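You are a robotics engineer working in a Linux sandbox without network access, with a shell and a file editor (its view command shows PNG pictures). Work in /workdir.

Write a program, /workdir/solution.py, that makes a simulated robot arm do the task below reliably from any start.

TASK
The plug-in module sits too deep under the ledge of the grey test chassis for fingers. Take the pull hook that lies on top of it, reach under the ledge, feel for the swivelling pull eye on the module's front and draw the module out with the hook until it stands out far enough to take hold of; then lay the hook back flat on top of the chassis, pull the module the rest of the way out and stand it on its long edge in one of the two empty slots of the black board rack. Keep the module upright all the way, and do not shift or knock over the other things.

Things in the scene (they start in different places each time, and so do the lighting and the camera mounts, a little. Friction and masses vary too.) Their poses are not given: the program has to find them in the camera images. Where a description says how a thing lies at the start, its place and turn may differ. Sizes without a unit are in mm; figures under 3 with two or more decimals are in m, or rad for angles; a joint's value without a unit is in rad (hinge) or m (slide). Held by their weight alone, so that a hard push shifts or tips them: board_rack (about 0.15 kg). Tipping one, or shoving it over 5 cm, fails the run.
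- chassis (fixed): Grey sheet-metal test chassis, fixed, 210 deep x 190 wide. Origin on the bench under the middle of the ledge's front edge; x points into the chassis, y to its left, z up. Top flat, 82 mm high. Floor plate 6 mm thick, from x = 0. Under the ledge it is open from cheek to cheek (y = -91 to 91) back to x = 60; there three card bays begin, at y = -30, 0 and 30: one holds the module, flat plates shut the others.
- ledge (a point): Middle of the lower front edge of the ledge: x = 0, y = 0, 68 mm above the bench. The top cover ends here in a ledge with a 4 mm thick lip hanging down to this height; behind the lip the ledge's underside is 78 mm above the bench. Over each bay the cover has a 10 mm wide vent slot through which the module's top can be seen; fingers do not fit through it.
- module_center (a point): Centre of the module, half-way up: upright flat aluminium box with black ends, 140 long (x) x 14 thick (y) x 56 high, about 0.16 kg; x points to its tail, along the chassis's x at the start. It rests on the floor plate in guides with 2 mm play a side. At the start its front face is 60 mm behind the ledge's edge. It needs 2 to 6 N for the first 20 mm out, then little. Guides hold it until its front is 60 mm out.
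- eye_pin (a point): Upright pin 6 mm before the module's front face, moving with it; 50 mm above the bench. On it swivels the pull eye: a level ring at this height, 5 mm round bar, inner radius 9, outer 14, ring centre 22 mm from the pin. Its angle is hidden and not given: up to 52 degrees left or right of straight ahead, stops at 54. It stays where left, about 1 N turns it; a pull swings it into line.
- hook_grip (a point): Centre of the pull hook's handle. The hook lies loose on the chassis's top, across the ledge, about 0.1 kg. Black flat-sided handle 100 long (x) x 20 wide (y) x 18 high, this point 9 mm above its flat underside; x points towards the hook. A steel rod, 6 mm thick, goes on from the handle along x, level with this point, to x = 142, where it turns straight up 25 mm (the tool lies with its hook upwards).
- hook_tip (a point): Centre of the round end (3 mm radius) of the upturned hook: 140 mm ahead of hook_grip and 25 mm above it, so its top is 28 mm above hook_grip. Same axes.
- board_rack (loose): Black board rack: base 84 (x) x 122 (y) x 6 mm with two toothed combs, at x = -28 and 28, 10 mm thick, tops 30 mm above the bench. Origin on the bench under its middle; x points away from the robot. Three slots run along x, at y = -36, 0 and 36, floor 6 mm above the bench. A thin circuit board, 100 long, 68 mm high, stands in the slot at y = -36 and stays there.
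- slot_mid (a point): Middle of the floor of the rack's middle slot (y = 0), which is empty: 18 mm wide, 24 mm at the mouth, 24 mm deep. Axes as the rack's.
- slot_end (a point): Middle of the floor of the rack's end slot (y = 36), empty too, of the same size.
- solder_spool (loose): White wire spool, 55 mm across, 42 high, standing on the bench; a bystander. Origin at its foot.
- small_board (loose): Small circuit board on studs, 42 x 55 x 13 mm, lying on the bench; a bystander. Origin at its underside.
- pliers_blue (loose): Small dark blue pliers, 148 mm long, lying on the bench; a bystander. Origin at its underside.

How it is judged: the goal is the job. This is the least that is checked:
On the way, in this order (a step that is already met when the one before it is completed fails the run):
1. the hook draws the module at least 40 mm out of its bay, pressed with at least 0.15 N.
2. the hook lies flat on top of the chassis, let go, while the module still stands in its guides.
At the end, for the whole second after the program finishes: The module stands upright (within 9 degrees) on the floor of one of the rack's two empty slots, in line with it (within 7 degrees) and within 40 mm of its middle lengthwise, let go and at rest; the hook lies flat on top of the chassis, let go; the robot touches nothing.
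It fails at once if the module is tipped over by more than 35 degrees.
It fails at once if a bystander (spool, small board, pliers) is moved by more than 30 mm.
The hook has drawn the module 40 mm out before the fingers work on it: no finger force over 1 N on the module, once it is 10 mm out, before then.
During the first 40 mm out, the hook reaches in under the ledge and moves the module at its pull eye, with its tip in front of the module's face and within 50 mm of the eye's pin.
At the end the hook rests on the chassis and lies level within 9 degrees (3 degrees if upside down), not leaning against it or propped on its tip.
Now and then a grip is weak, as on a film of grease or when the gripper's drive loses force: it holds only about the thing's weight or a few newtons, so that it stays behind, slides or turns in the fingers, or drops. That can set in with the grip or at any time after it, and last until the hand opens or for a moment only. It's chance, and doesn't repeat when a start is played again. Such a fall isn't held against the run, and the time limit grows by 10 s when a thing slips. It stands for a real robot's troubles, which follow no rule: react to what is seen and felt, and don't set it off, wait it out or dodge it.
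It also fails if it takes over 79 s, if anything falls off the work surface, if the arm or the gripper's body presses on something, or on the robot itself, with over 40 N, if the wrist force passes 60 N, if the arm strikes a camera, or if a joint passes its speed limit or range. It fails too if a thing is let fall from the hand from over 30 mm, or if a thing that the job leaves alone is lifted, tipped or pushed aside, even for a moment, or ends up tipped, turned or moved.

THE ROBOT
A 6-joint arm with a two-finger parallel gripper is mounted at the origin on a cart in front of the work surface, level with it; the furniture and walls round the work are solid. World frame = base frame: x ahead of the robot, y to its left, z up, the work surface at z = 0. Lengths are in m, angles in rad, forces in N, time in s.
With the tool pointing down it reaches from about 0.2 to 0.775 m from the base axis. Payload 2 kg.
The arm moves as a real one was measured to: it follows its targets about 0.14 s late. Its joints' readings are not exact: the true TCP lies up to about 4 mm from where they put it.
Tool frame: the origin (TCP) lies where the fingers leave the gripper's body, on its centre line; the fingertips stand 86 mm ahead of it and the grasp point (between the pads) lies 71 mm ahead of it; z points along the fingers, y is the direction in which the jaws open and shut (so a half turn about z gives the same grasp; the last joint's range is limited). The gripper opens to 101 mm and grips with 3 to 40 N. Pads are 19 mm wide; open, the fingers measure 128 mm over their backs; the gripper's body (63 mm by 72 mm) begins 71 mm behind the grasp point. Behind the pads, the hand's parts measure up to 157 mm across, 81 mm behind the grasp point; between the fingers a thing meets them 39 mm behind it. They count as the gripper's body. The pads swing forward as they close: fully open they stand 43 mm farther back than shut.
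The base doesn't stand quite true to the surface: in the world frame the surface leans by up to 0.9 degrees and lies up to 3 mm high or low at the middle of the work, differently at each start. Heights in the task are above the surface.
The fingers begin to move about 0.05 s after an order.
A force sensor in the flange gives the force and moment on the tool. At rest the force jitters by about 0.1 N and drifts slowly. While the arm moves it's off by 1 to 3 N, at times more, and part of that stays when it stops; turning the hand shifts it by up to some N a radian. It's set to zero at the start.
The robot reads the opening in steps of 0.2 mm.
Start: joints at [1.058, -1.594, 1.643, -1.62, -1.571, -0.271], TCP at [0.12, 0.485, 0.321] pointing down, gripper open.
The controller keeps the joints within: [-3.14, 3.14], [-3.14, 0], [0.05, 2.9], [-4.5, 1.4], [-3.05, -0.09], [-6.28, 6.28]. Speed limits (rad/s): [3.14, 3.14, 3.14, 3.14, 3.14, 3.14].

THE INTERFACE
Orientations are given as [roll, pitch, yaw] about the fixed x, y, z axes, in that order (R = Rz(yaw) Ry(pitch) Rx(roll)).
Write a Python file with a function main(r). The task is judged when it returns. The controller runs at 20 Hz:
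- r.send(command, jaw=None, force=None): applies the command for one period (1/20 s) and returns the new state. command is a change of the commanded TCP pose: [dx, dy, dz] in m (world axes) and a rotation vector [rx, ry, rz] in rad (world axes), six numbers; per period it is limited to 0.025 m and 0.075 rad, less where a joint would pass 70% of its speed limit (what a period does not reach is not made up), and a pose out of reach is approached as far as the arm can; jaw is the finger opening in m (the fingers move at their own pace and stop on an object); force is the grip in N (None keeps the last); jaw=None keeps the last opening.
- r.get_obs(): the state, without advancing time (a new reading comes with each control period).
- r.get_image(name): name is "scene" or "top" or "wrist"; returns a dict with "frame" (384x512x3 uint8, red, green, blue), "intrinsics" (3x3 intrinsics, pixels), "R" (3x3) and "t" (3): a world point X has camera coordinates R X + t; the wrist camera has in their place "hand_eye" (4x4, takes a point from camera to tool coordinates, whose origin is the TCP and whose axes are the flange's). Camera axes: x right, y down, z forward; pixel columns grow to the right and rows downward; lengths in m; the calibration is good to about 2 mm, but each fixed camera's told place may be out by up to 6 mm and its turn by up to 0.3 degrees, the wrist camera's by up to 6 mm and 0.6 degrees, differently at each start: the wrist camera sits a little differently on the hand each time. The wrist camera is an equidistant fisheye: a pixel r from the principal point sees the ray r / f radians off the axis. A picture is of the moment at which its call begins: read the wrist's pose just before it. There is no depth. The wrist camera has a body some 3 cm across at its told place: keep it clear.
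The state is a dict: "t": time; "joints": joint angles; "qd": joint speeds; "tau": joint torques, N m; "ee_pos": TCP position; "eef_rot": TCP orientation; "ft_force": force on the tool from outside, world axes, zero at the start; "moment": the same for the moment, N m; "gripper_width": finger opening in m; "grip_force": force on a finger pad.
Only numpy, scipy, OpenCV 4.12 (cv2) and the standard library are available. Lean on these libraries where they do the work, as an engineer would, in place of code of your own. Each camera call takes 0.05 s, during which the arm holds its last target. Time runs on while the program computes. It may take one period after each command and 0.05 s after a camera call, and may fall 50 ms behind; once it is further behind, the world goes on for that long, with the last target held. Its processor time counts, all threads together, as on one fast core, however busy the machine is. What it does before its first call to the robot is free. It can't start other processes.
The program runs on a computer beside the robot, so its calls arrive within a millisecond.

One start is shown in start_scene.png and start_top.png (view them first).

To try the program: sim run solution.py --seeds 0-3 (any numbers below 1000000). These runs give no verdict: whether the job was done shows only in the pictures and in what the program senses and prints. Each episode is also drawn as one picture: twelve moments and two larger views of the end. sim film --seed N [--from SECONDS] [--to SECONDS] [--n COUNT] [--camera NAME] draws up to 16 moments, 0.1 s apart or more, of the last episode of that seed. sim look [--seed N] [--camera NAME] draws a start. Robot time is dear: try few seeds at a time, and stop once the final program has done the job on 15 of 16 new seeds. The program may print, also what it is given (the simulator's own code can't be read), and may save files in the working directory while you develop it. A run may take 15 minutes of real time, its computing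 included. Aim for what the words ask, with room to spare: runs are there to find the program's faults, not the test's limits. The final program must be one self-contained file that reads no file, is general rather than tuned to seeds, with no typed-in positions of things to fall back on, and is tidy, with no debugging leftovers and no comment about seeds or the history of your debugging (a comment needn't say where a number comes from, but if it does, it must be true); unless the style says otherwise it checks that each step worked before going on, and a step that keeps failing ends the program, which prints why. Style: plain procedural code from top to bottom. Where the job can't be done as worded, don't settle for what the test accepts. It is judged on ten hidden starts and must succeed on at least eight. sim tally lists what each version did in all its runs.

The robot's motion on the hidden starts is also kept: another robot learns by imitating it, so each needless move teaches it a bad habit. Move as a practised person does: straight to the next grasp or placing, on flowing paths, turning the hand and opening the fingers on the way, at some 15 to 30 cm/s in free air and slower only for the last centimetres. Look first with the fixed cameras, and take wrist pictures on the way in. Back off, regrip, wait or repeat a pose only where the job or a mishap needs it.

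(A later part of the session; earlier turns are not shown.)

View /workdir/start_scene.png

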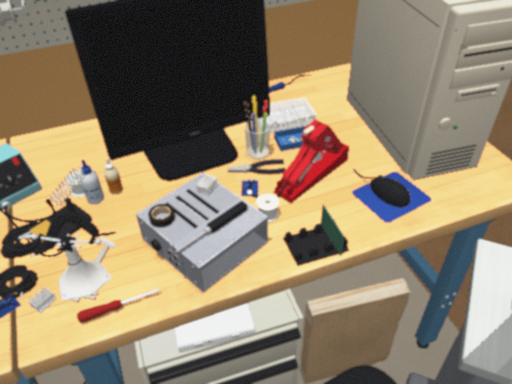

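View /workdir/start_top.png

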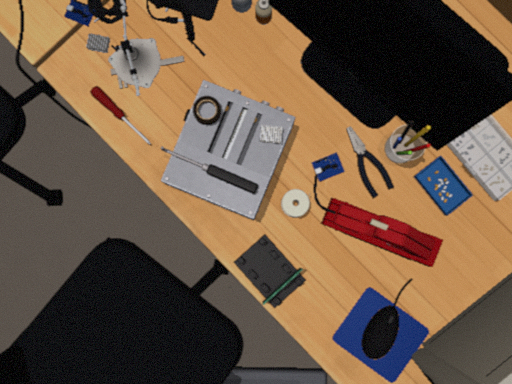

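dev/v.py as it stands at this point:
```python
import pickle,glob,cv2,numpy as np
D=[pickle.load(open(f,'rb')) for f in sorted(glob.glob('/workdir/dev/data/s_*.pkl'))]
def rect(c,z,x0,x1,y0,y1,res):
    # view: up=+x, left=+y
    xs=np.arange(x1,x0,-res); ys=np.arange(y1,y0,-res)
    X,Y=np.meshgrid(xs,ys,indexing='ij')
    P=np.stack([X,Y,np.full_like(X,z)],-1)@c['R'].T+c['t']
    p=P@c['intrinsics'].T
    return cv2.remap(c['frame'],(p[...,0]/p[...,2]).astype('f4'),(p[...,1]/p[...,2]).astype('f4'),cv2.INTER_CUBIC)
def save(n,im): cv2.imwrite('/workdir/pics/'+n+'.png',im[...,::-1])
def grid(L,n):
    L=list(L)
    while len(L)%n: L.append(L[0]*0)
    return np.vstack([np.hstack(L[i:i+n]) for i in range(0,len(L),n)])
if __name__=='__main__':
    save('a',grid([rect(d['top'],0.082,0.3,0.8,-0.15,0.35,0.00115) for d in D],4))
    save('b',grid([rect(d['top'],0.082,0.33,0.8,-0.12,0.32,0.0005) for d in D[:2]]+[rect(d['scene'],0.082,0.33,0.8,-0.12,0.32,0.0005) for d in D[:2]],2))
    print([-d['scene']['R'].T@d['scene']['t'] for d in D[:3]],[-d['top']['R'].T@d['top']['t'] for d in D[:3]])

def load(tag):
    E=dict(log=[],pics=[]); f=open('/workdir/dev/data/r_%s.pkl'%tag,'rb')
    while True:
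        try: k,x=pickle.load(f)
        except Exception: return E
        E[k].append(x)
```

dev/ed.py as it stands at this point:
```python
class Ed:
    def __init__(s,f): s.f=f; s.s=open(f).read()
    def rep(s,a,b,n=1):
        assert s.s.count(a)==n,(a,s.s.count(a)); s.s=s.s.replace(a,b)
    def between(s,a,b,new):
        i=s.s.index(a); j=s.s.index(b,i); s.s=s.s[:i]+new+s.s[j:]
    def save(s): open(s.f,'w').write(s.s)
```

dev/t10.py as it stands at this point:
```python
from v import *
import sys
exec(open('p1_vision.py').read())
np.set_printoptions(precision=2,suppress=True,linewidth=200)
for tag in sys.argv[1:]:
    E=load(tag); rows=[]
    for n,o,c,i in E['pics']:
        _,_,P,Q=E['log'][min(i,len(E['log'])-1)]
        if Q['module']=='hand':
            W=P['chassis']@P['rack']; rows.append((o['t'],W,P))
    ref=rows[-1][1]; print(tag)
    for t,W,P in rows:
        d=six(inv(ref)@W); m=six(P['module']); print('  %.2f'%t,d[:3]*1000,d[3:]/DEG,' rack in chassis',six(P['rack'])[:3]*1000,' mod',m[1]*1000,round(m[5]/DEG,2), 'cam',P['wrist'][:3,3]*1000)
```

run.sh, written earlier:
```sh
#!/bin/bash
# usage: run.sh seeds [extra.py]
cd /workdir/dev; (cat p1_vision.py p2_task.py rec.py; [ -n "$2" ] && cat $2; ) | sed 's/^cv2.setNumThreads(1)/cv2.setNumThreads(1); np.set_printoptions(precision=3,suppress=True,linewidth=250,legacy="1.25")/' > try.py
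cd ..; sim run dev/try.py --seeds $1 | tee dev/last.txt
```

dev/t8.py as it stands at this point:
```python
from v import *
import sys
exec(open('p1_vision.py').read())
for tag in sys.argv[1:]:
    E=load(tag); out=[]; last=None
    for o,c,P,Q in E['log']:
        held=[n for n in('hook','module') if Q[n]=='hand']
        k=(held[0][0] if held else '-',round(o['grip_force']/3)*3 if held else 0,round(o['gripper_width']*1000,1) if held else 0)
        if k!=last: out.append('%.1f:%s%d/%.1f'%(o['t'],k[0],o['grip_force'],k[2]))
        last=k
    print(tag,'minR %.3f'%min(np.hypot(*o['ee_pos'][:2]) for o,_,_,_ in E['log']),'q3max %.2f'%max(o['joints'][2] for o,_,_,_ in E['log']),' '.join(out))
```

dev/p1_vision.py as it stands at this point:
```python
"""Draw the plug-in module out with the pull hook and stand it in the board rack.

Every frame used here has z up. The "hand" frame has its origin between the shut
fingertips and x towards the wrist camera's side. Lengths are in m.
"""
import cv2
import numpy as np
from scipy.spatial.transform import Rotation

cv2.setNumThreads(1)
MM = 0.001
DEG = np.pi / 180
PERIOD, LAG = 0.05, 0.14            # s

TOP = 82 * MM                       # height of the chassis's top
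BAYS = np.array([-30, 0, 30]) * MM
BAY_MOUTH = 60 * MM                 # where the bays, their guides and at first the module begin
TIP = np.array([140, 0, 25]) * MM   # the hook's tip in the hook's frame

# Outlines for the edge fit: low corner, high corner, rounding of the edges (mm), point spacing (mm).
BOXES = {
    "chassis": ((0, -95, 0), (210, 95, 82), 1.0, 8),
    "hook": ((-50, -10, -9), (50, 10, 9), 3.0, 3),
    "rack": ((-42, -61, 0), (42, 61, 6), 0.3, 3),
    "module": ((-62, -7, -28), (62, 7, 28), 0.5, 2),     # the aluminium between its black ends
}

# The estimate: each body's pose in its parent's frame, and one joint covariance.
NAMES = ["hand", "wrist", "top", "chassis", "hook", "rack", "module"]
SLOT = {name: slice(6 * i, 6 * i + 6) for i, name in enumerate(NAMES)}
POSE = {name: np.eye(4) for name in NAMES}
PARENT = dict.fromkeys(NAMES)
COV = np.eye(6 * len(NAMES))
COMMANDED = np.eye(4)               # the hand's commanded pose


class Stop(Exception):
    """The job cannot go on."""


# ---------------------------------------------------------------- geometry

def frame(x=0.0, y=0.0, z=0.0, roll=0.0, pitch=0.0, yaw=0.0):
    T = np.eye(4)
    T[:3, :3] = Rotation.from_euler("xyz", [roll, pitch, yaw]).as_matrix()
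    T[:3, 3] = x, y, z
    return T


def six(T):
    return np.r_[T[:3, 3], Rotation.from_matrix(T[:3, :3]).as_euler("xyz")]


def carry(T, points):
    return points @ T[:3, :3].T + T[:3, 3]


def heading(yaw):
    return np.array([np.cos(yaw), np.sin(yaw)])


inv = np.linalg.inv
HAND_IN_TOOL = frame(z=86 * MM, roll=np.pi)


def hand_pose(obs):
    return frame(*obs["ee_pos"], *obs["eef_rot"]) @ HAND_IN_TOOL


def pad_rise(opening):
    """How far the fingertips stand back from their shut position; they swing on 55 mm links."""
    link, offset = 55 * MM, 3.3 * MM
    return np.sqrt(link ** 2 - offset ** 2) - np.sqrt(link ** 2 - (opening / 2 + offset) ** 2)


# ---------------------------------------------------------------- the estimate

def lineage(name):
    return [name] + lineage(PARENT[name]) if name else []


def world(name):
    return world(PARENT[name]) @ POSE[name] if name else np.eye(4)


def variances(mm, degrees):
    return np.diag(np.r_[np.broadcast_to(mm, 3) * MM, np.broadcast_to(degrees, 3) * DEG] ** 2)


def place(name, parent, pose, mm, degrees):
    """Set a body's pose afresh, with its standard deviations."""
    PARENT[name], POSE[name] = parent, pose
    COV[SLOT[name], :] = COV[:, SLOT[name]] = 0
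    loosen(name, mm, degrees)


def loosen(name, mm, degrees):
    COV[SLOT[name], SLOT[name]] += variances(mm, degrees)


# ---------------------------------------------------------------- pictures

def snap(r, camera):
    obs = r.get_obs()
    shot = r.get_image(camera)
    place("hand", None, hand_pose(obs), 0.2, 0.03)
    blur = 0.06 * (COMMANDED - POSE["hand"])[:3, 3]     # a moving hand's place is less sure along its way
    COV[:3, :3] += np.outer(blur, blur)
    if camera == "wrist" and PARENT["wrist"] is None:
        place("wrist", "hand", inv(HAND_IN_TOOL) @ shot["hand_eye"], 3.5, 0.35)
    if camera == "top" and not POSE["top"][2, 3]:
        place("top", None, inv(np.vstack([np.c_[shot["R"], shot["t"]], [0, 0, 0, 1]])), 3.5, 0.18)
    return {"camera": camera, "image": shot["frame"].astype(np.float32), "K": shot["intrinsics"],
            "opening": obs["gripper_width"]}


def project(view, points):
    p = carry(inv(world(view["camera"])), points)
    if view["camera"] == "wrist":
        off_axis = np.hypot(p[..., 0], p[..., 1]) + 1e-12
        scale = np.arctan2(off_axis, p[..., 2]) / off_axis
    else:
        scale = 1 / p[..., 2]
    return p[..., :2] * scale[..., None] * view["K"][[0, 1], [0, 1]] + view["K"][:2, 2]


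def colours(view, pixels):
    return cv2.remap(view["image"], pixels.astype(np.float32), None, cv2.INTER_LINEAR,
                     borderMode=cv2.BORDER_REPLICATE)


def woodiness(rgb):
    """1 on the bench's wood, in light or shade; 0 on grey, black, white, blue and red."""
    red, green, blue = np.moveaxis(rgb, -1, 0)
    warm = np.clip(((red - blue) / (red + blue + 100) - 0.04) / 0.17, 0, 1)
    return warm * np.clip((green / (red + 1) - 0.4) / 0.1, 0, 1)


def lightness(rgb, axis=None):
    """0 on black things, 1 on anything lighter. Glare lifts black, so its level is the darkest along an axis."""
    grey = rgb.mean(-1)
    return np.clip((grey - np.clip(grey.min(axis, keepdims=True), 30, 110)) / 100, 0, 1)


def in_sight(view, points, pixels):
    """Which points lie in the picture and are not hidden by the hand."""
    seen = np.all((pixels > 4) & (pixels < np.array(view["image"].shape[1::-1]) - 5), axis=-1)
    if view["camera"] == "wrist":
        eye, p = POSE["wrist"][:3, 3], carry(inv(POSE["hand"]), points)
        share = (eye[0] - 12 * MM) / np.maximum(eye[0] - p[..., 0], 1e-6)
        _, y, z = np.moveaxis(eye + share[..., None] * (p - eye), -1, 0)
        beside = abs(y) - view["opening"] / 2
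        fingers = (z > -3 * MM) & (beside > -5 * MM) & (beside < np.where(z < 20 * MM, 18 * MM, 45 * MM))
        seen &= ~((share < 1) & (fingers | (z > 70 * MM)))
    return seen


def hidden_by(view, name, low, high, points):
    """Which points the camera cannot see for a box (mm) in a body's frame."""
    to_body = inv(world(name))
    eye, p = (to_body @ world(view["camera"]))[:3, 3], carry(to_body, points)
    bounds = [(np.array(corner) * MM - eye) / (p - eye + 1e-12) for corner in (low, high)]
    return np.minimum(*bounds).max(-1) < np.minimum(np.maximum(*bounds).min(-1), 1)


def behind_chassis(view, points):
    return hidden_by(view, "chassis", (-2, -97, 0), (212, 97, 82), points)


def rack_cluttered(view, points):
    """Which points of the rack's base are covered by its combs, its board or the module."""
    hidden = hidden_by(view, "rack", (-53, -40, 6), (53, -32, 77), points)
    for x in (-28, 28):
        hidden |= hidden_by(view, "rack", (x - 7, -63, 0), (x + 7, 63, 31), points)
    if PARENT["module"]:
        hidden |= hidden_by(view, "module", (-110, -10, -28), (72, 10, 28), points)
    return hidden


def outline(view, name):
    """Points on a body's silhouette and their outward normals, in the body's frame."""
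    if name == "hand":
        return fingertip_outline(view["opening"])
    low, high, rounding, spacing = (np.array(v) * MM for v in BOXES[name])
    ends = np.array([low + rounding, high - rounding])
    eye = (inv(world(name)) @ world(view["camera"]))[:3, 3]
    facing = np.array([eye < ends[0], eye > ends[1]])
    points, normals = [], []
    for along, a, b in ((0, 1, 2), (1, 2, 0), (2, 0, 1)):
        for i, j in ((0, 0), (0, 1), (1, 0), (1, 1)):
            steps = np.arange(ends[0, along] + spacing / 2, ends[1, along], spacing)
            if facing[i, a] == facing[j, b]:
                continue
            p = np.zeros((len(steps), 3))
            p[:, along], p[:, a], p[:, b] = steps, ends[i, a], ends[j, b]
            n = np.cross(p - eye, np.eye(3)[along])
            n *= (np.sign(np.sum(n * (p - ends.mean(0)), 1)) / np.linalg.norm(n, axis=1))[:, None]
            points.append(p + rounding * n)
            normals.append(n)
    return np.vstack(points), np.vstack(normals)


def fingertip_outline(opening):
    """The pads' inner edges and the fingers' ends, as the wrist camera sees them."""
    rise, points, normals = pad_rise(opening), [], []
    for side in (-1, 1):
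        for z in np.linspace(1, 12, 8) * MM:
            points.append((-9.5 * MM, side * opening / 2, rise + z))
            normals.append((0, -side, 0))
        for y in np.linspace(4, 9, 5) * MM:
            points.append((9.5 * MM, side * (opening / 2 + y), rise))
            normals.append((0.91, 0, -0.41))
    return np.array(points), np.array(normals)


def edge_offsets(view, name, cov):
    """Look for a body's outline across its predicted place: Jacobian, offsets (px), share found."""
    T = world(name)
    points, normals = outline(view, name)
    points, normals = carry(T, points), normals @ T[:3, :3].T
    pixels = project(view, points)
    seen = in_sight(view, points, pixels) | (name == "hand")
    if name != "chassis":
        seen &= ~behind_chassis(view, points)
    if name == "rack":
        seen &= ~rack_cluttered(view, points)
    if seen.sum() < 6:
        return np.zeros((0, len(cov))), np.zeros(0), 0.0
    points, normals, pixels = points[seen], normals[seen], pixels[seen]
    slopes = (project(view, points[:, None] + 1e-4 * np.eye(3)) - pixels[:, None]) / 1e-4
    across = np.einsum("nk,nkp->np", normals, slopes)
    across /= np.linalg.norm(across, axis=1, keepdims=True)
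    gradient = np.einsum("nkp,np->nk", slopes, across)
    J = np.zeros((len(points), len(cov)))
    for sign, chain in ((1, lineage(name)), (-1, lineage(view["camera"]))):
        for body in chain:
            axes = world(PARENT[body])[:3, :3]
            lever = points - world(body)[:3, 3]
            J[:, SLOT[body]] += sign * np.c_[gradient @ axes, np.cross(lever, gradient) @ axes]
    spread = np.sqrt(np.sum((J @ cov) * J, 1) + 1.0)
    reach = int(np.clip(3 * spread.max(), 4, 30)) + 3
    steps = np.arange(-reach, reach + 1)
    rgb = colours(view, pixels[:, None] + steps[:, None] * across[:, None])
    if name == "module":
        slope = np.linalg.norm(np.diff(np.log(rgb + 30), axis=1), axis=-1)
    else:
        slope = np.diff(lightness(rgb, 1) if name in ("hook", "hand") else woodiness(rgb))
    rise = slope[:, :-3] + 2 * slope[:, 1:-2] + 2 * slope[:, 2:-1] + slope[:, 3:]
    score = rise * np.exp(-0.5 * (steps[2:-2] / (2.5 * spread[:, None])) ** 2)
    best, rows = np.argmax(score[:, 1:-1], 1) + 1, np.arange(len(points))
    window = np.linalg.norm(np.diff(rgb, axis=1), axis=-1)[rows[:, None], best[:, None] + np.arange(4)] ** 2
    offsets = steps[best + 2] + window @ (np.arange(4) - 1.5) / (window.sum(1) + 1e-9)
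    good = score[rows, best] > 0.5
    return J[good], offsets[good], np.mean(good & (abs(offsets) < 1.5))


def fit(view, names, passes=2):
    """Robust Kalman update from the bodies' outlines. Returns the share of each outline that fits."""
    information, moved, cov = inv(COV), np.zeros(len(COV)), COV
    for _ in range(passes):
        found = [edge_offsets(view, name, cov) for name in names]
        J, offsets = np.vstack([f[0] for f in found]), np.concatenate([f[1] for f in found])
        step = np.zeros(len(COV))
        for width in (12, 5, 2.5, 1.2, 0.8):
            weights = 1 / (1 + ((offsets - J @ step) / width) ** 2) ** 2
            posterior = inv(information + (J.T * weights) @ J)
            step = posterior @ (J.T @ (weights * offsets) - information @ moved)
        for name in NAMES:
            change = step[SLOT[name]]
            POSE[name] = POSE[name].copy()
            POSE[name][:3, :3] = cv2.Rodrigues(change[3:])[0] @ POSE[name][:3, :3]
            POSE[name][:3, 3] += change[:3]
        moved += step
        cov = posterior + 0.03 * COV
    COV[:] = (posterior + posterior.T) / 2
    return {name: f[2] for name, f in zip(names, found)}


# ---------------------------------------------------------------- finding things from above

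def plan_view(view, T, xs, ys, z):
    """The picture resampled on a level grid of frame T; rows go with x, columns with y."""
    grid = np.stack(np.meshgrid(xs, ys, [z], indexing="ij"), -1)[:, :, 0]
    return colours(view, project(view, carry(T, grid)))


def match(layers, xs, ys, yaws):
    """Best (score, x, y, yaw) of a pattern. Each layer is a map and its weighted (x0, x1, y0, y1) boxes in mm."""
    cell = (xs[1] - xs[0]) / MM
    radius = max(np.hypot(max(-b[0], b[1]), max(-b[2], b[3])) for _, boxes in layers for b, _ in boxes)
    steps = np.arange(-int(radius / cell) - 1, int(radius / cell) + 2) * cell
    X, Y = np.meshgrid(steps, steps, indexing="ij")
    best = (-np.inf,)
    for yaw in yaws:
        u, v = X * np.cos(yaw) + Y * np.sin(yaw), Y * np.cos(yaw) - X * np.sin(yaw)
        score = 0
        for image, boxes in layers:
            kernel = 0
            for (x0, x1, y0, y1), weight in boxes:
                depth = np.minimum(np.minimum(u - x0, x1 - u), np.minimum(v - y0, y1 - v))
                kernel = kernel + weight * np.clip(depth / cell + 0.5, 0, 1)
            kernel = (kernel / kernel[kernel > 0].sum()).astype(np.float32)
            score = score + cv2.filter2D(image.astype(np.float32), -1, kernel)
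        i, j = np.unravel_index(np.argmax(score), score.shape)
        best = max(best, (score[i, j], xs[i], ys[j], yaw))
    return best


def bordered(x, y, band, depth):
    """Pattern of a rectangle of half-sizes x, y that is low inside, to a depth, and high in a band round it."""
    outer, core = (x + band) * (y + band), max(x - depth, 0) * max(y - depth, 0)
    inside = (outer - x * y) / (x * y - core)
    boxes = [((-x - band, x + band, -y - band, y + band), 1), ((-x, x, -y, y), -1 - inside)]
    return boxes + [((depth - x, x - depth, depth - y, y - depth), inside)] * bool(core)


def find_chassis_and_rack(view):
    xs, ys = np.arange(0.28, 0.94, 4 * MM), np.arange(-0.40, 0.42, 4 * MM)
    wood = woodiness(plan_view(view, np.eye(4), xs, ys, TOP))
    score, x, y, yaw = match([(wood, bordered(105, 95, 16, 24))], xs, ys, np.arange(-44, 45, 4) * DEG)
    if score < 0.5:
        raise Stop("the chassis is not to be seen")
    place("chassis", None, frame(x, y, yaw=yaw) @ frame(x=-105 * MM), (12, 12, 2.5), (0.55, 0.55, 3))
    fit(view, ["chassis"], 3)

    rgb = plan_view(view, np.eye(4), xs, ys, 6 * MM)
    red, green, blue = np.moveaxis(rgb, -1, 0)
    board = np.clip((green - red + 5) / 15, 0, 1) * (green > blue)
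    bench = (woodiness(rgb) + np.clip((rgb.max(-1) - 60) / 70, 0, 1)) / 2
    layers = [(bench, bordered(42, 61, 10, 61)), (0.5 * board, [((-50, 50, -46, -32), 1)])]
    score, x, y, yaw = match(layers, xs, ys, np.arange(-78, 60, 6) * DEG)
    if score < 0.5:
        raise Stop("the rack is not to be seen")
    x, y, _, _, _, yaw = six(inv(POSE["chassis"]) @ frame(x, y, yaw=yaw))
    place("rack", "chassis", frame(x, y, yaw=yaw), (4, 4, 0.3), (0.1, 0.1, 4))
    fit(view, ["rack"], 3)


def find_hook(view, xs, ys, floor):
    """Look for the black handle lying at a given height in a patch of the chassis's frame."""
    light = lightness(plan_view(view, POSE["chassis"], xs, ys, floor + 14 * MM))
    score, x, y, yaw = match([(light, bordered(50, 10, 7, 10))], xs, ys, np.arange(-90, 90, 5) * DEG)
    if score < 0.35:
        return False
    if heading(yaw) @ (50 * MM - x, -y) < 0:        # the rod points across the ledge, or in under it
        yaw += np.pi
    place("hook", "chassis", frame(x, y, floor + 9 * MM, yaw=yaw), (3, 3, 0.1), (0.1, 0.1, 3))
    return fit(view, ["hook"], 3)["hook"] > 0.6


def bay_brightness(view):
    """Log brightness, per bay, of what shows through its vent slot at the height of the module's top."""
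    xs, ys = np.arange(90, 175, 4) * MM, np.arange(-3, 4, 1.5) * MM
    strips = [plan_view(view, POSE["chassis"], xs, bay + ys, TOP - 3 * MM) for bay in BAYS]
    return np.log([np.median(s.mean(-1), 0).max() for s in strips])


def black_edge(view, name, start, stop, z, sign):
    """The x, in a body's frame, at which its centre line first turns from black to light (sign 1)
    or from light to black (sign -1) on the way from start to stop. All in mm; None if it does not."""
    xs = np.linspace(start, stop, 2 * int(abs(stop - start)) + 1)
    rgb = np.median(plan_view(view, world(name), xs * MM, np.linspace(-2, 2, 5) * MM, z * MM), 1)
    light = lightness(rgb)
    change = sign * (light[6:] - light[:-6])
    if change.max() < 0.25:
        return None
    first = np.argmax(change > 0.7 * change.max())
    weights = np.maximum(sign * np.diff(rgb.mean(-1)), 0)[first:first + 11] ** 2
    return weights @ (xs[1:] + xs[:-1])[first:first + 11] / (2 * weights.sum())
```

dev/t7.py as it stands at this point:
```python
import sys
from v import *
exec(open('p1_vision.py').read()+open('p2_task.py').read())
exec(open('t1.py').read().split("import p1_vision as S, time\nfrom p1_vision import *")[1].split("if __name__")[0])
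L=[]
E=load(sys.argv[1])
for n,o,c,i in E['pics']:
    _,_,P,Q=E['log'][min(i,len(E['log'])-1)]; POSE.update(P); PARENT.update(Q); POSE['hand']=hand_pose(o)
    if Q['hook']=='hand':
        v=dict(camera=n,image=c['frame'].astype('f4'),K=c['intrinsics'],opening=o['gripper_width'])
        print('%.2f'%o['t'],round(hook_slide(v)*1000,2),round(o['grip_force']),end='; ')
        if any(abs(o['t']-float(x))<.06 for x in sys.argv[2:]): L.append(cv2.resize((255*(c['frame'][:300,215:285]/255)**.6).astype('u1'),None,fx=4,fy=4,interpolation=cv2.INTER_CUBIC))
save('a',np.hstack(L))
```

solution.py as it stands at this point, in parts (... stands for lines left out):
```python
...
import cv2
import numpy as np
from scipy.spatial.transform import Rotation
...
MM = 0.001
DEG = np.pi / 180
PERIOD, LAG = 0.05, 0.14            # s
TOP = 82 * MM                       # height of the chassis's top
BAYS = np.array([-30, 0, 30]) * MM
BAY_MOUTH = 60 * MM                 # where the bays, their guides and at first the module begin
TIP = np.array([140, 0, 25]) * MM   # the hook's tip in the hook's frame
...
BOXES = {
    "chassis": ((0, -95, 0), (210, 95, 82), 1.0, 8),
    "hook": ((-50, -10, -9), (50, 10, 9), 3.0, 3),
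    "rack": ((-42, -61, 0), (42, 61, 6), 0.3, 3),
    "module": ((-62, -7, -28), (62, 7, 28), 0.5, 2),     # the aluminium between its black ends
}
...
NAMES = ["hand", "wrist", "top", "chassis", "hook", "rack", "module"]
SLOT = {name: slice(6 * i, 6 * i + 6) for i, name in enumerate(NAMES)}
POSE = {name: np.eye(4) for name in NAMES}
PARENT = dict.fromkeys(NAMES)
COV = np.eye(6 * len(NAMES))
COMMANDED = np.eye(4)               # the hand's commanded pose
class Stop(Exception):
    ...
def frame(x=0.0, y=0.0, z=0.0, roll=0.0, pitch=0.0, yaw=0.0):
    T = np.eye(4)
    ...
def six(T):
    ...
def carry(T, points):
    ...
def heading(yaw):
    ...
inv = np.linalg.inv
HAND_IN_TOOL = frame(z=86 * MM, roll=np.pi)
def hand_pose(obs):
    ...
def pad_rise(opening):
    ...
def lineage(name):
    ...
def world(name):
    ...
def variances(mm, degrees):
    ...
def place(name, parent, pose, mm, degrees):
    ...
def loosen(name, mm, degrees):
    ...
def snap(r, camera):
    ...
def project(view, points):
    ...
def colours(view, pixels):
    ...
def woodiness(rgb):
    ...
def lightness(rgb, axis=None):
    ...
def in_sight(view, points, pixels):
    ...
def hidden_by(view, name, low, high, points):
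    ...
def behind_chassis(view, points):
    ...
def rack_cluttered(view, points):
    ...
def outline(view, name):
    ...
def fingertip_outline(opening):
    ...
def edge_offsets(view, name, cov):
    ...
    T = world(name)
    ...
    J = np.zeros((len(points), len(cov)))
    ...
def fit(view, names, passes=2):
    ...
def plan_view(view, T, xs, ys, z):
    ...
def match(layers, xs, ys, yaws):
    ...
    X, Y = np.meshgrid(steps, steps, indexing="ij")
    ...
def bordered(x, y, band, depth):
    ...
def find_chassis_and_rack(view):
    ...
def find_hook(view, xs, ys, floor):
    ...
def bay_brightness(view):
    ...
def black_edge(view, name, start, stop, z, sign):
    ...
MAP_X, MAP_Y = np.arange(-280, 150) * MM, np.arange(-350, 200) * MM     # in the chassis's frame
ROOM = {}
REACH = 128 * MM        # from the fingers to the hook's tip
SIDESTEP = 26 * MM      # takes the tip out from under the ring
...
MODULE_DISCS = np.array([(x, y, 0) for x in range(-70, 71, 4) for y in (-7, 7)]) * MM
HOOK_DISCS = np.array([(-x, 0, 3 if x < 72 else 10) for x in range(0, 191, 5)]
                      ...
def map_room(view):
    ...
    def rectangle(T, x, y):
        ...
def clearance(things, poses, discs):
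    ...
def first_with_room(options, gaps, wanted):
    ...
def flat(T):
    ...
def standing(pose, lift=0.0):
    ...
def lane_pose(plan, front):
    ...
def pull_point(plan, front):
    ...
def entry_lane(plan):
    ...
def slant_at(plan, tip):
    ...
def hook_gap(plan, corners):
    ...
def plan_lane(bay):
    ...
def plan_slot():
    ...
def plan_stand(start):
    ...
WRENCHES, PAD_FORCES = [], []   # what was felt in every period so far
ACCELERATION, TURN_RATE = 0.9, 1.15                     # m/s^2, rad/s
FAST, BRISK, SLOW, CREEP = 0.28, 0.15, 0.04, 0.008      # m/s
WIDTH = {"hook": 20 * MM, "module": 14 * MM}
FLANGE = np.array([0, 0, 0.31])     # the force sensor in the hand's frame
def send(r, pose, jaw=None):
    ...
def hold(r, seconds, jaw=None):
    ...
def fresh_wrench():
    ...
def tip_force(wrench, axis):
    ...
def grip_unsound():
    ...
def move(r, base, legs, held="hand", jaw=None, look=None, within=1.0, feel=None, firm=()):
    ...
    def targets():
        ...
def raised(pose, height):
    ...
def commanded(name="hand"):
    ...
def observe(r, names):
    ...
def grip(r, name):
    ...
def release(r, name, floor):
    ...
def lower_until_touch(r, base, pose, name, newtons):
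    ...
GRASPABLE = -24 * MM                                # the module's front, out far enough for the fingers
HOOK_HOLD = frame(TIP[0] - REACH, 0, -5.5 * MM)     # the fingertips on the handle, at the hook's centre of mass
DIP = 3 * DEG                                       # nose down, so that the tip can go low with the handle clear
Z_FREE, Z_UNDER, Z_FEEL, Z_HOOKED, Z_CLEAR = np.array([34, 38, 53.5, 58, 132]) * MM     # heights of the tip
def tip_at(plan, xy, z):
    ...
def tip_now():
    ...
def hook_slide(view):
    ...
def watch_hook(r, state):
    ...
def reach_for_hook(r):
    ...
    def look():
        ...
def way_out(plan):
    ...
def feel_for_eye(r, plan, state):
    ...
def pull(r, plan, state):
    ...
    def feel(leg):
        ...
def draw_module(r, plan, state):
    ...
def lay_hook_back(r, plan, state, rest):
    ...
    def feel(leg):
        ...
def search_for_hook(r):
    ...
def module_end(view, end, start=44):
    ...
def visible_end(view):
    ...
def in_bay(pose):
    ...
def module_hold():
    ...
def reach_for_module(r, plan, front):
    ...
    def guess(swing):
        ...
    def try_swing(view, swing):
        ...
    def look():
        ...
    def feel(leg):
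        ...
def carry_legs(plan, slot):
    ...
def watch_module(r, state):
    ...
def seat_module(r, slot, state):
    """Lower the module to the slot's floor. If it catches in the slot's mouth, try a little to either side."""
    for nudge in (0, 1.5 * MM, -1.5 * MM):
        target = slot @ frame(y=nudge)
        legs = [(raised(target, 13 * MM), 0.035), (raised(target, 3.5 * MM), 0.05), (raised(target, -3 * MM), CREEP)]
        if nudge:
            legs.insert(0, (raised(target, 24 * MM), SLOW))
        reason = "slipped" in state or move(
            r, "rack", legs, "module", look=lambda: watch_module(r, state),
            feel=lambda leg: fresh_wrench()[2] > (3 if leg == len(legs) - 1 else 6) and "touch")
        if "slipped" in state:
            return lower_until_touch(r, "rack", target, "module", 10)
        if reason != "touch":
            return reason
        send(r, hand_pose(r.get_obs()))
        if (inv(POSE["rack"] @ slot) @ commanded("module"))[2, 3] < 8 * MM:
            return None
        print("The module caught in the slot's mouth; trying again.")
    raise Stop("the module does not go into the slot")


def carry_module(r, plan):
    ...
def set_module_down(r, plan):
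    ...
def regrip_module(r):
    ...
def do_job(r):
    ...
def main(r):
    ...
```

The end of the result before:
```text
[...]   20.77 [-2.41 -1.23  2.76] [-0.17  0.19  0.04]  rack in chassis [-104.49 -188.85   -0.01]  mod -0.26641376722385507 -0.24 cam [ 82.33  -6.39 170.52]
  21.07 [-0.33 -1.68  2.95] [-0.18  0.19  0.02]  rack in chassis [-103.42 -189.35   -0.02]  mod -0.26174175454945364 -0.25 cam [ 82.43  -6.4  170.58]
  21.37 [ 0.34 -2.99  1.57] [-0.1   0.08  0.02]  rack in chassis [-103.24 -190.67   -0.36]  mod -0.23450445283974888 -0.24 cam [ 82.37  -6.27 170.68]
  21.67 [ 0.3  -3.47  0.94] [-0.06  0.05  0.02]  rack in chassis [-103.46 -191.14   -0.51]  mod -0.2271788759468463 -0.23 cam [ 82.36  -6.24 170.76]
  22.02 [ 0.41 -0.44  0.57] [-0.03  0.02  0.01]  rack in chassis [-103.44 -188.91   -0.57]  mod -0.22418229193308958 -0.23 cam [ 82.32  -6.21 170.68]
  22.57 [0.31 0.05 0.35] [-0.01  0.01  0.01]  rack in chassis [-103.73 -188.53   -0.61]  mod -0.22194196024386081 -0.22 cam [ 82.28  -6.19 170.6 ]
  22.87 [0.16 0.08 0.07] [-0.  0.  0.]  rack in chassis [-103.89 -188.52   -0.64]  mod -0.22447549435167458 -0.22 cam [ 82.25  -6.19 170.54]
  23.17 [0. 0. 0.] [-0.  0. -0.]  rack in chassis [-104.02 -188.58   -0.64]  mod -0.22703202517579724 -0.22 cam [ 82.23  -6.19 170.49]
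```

```bash
cd /workdir/dev; cat > t11.py <<'E'
from v import *
import sys
exec(open('p1_vision.py').read())
np.set_printoptions(precision=2,suppress=True,linewidth=200)
# With the final (at rest) estimate of rack and camera held fixed, fit only the hand's offset and regress it on velocity
for tag in sys.argv[1:]:
    E=load(tag); X=[];Y=[]
    pics=[(n,o,c,i) for n,o,c,i in E['pics'] if E['log'][min(i,len(E['log'])-1)][3]['module']=='hand']
    _,_,P,Q=E['log'][pics[-1][3]]
    for n,o,c,i in pics:
        POSE.update({k:v.copy() for k,v in P.items()}); PARENT.update(Q); COV[:]=np.eye(len(COV))*1e-12
        H=hand_pose(o); prev=E['log'][i-2][0]; vel=(H[:3,3]-hand_pose(prev)[:3,3])/(o['t']-prev['t'])
        place('hand',None,H.copy(),3,0.01)
        v=dict(camera=n,image=c['frame'].astype('f4'),K=c['intrinsics'],opening=o['gripper_width'])
        f=fit(v,['chassis','rack'],3); X.append(vel[:2]); Y.append((POSE['hand']-H)[:2,3])
    X=np.array(X);Y=np.array(Y); tau=-(X*Y).sum()/(X*X).sum()
    print(tag,'tau %.1f ms'%(tau*1e3),'rms before %.2f after %.2f'%(np.sqrt((Y**2).sum(1).mean())*1e3,np.sqrt(((Y+tau*X)**2).sum(1).mean())*1e3))
E
python3 t11.py 5034 50479 49452 46414 6755 4672 30700 9390 42477 24768 4817 41108 37406 41210
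```

```text
5034 tau 21.8 ms rms before 2.85 after 1.35
50479 tau 5.0 ms rms before 1.09 after 0.89
49452 tau 2.6 ms rms before 0.47 after 0.39
46414 tau 4.5 ms rms before 1.19 after 1.07
6755 tau 2.3 ms rms before 0.51 after 0.43
4672 tau 1.7 ms rms before 1.07 after 1.05
30700 tau 14.5 ms rms before 2.32 after 1.67
9390 tau 4.6 ms rms before 1.45 after 1.33
42477 tau 2.7 ms rms before 1.12 after 1.07
24768 tau 12.0 ms rms before 1.21 after 0.49
4817 tau 3.2 ms rms before 1.30 after 1.26
41108 tau 2.7 ms rms before 1.16 after 1.09
37406 tau 5.7 ms rms before 1.37 after 1.14
41210 tau 4.7 ms rms before 1.22 after 1.06
```

```bash
cd /workdir/dev && python3 - <<'E'
from ed import Ed
e=Ed('p1_vision.py')
e.between('    place("hand", None, hand_pose(obs), 0.2, 0.03)','    if camera == "wrist" and PARENT','''    # The picture of a moving hand shows it a little way back along its path, by an unsure amount.
    pose = six(hand_pose(obs))
    blur = 0.05 * ((six(COMMANDED) - pose + np.pi) % (2 * np.pi) - np.pi)
    place("hand", None, frame(*(pose - blur)), 0.2, 0.03)
    COV[SLOT["hand"], SLOT["hand"]] += np.outer(blur, blur)
''')
e.save()
e=Ed('p2_task.py')
e.between('''        legs = [(raised(target, 13 * MM)''','''        if "slipped" in state:
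            return lower''','''        legs = [(raised(target, height * MM), speed)
                for height, speed in ((23, SLOW), (13, 0.035), (3.5, 0.05), (-3, CREEP))]
        watch_module(r, state)      # a sharp picture, now that the hand has all but stopped
        reason = "slipped" in state or move(
            r, "rack", legs, "module", look=lambda: watch_module(r, state),
            feel=lambda leg: fresh_wrench()[2] > (3 if leg == len(legs) - 1 else 6) and "touch")
''')
e.save()
E
./run.sh 100,32 | grep -v "DBG slide" | cut -c1-200; python3 t10.py 5034 30700
```

```text
seed 100: ran (23.97 s, 0.17 s of it while the program computed)
  peaks (forces smoothed over 0.04 s; joint_speed as a share of its limit): {'wrist_N': 8.52, 'joint_speed': 0.44}
  printed:
    REC 5034
    DBG plan {'bay': -0.03, 'swing': 0.0, 'drawn': -0.044, 'pivot': 0, 'slant': 0.0, 'entry': 1, 'exit': 1} 0.037000000000000005
    DBG touch 8.1667 [-0.013  0.006] [-0.02  -0.009]
    DBG pull None 11.1167 1.8747602566893333
    DBG lay None 14.4667 [ 10.143 102.477 116.649]
    DBG laid None 6.0257699539612024e-05 14.8667
    DBG module 16.7167 0.9791666666666666 0.0004647976141229435 [ 26.228 -29.419  33.974   0.696   0.026 -51.919]
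    DBG module 17.1167 0.967741935483871 0.0003472837077688027 [ 26.337 -29.668  33.909   1.369  -0.013 -51.149]
    DBG module 17.4667 1.0 0.00037404852821806145 [ 26.421 -29.659  33.837   2.841  -0.051 -48.051]
    DBG carry 19.2167 1 3.415732885893874e-05 [0.915 0.982 1.   ] [-72.836 201.93   49.073   0.779   1.948  49.137]
    DBG carry 19.5667 1 6.101060494142985e-05 [0.837 0.982 1.   ] [-72.729 168.12   69.298   1.166   0.681  36.515]
    DBG carry 19.9167 1 9.283347007472998e-05 [1. 1. 1.] [-54.195 102.679  71.086  -1.331   0.888  17.445]
    DBG carry 20.2667 1 6.216567492650426e-05 [1. 1. 1.] [-10.822  49.267  69.878  -0.671   0.483   3.637]
    DBG carry 20.5167 1 -1.1448980010825949e-05 [1. 1. 1.] [-0.2   33.04  64.    -0.334  0.593 -0.381]
    DBG carry 20.7167 1 3.251637259111817e-06 [1. 1. 1.] [ 0.144 32.54  62.445 -0.079  0.481 -0.263]
    DBG carry 21.0667 1 -8.37101691981701e-06 [1. 1. 1.] [-0.062 35.7   52.624 -0.151  0.41  -0.126]
    DBG carry 21.4167 1 -7.661072951805182e-06 [1. 1. 1.] [-0.052 35.872 38.73  -0.211  0.651 -0.259]
    DBG seat 21.6167 [-0.107 -0.079  1.775 -0.139  0.548 -0.121]
    DBG end {'rack': 1.0, 'module': 1.0} 0.03615282419709903 -0.10026309111220104 0.00026047802067989066 22.6167
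    The module stands in the rack's end slot and the hook lies on the chassis.
seed 32: ran (24.84 s, 0.14 s of it while the program computed)
  peaks (forces smoothed over 0.04 s; joint_speed as a share of its limit): {'wrist_N': 11.16, 'joint_speed': 0.44}
  printed:
    REC 30700
    DBG plan {'bay': -0.03, 'swing': -0.08726646259971647, 'drawn': -0.028, 'pivot': 0, 'slant': -0.4363323129985824, 'entry': 1, 'exit': 1} 0.014235915720462799
    DBG touch 8.1417 [-0.012  0.019] [-0.021  0.006]
    DBG pull None 10.8917 1.6097088669378457
    DBG lay None 14.5917 [  3.965  95.148 116.656]
    DBG laid None -0.0005104661656980269 14.9917
    DBG module 16.8417 1.0 -0.0010346827958840025 [ 44.279 -26.283  34.06   -0.463  -0.063 -69.02 ]
    DBG module 17.2417 1.0 -0.0005697939168219364 [ 43.87  -26.038  34.116  -0.531  -0.089 -65.558]
    DBG module 17.5917 1.0 -0.00018509902746180986 [ 43.586 -25.899  34.169  -0.614  -0.077 -62.879]
    DBG seat 22.4917 [ 0.115  0.041  2.081 -0.014 -0.058  0.011]
    DBG end {'rack': 1.0, 'module': 1.0} 0.03615046607670519 0.10833890799397031 0.00010067569829854505 23.4917
    The module stands in the rack's end slot and the hook lies on the chassis.
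seed 32 drawn, picture: /workdir/pics/film_89_32.png
seed 100 drawn, picture: /workdir/pics/film_89_100.png
2 run
5034
  18.12 [-0.79 -2.05  1.34] [-0.17  0.12 -0.03]  rack in chassis [ -17.77 -234.25   -0.04]  mod 0.0 0.0 cam [ 86.74  -7.06 171.67]
  18.47 [-1.92 -2.18  1.24] [-0.18  0.12 -0.  ]  rack in chassis [ -18.96 -234.39   -0.05]  mod 0.11294176474343862 -0.08 cam [ 86.72  -7.02 171.66]
  18.82 [-0.73 -3.42  0.08] [-0.03  0.03  0.01]  rack in chassis [ -17.59 -235.54   -0.28]  mod 0.40562279590050987 0.09 cam [ 86.54  -6.48 171.94]
  19.17 [-0.21 -3.6   0.66] [-0.09  0.   -0.01]  rack in chassis [ -17.36 -235.67   -0.23]  mod 0.45531500394615176 0.31 cam [ 86.51  -6.28 172.2 ]
  19.52 [-0.   -4.8   0.77] [-0.11 -0.01 -0.01]  rack in chassis [ -17.44 -236.89   -0.22]  mod 0.46227152128059806 0.34 cam [ 86.44  -6.14 172.26]
  19.87 [ 0.75 -3.77 -0.48] [-0.02 -0.03 -0.  ]  rack in chassis [ -17.03 -236.35   -0.4 ]  mod 0.4827104519340931 0.37 cam [ 86.35  -6.   172.3 ]
  20.22 [ 0.52 -3.72 -0.4 ] [-0.01 -0.02 -0.02]  rack in chassis [ -17.42 -236.39   -0.4 ]  mod 0.4926902956856969 0.37 cam [ 86.32  -5.99 172.39]
  20.47 [ 0.21 -0.45 -0.17] [-0.01 -0.01 -0.01]  rack in chassis [ -17.25 -233.54   -0.31]  mod 0.49249813842644563 0.36 cam [ 86.31  -6.03 172.49]
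  20.67 [ 0.19 -0.15 -0.13] [-0.01 -0.01 -0.01]  rack in chassis [ -17.15 -233.31   -0.3 ]  mod 0.4889690868810731 0.37 cam [ 86.28  -6.01 172.54]
  21.02 [ 0.11 -0.07 -0.09] [-0. -0. -0.]  rack in chassis [ -17.16 -233.3    -0.3 ]  mod 0.49377205596115764 0.36 cam [ 86.27  -6.03 172.61]
  21.37 [ 0. -0.  0.] [ 0.  0. -0.]  rack in chassis [ -17.1  -233.29   -0.3 ]  mod 0.4973713140898858 0.35 cam [ 86.25  -6.05 172.68]
30700
  18.24 [-0.26 -1.01  2.38] [-0.18  0.22 -0.05]  rack in chassis [-103.48 -188.55   -0.01]  mod 0.0 0.0 cam [ 82.46  -6.55 170.51]
  18.59 [-0.49 -0.99  2.38] [-0.18  0.21 -0.02]  rack in chassis [-103.61 -188.48   -0.01]  mod 0.0 0.0 cam [ 82.49  -6.55 170.52]
  18.94 [-0.62 -1.09  2.42] [-0.18  0.19 -0.01]  rack in chassis [-103.78 -188.5    -0.  ]  mod -0.14778570499961902 0.03 cam [ 82.52  -6.49 170.64]
  19.29 [-0.59 -1.15  2.41] [-0.18  0.19  0.03]  rack in chassis [-103.84 -188.51   -0.  ]  mod -0.24055105482964248 -0.04 cam [ 82.55  -6.45 170.73]
  19.64 [-1.72 -1.21  2.38] [-0.16  0.16  0.05]  rack in chassis [-105.08 -188.54   -0.05]  mod -0.2680605466938448 -0.12 cam [ 82.62  -6.38 170.91]
  19.99 [-0.48 -1.45  2.56] [-0.17  0.15  0.04]  rack in chassis [-104.14 -188.82   -0.02]  mod -0.267498869212478 -0.15 cam [ 82.66  -6.39 171.  ]
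  20.34 [-0.03 -1.89  2.51] [-0.16  0.15  0.02]  rack in chassis [-103.88 -189.28   -0.05]  mod -0.26094781085715374 -0.16 cam [ 82.67  -6.37 171.05]
  20.69 [ 0.31 -2.59  0.99] [-0.07  0.06  0.02]  rack in chassis [-103.8  -190.11   -0.39]  mod -0.22829871450469294 -0.16 cam [ 82.61  -6.27 171.11]
  21.04 [ 0.36 -0.36  0.66] [-0.04  0.03  0.01]  rack in chassis [-103.8  -188.52   -0.46]  mod -0.2262812625049312 -0.16 cam [ 82.59  -6.23 171.04]
  21.34 [0.3  0.06 0.28] [-0.01  0.01  0.01]  rack in chassis [-104.02 -188.24   -0.52]  mod -0.22245920912630188 -0.15 cam [ 82.55  -6.21 170.98]
  21.54 [0.26 0.13 0.11] [-0.    0.    0.01]  rack in chassis [-104.21 -188.22   -0.55]  mod -0.2226437442175037 -0.15 cam [ 82.52  -6.2  170.93]
  21.89 [0.08 0.05 0.04] [-0.  0.  0.]  rack in chassis [-104.33 -188.28   -0.55]  mod -0.22593878697465186 -0.15 cam [ 82.49  -6.19 170.87]
  22.24 [ 0. -0.  0.] [0. 0. 0.]  rack in chassis [-104.4  -188.32   -0.55]  mod -0.22817395371039498 -0.15 cam [ 82.48  -6.19 170.84]
```

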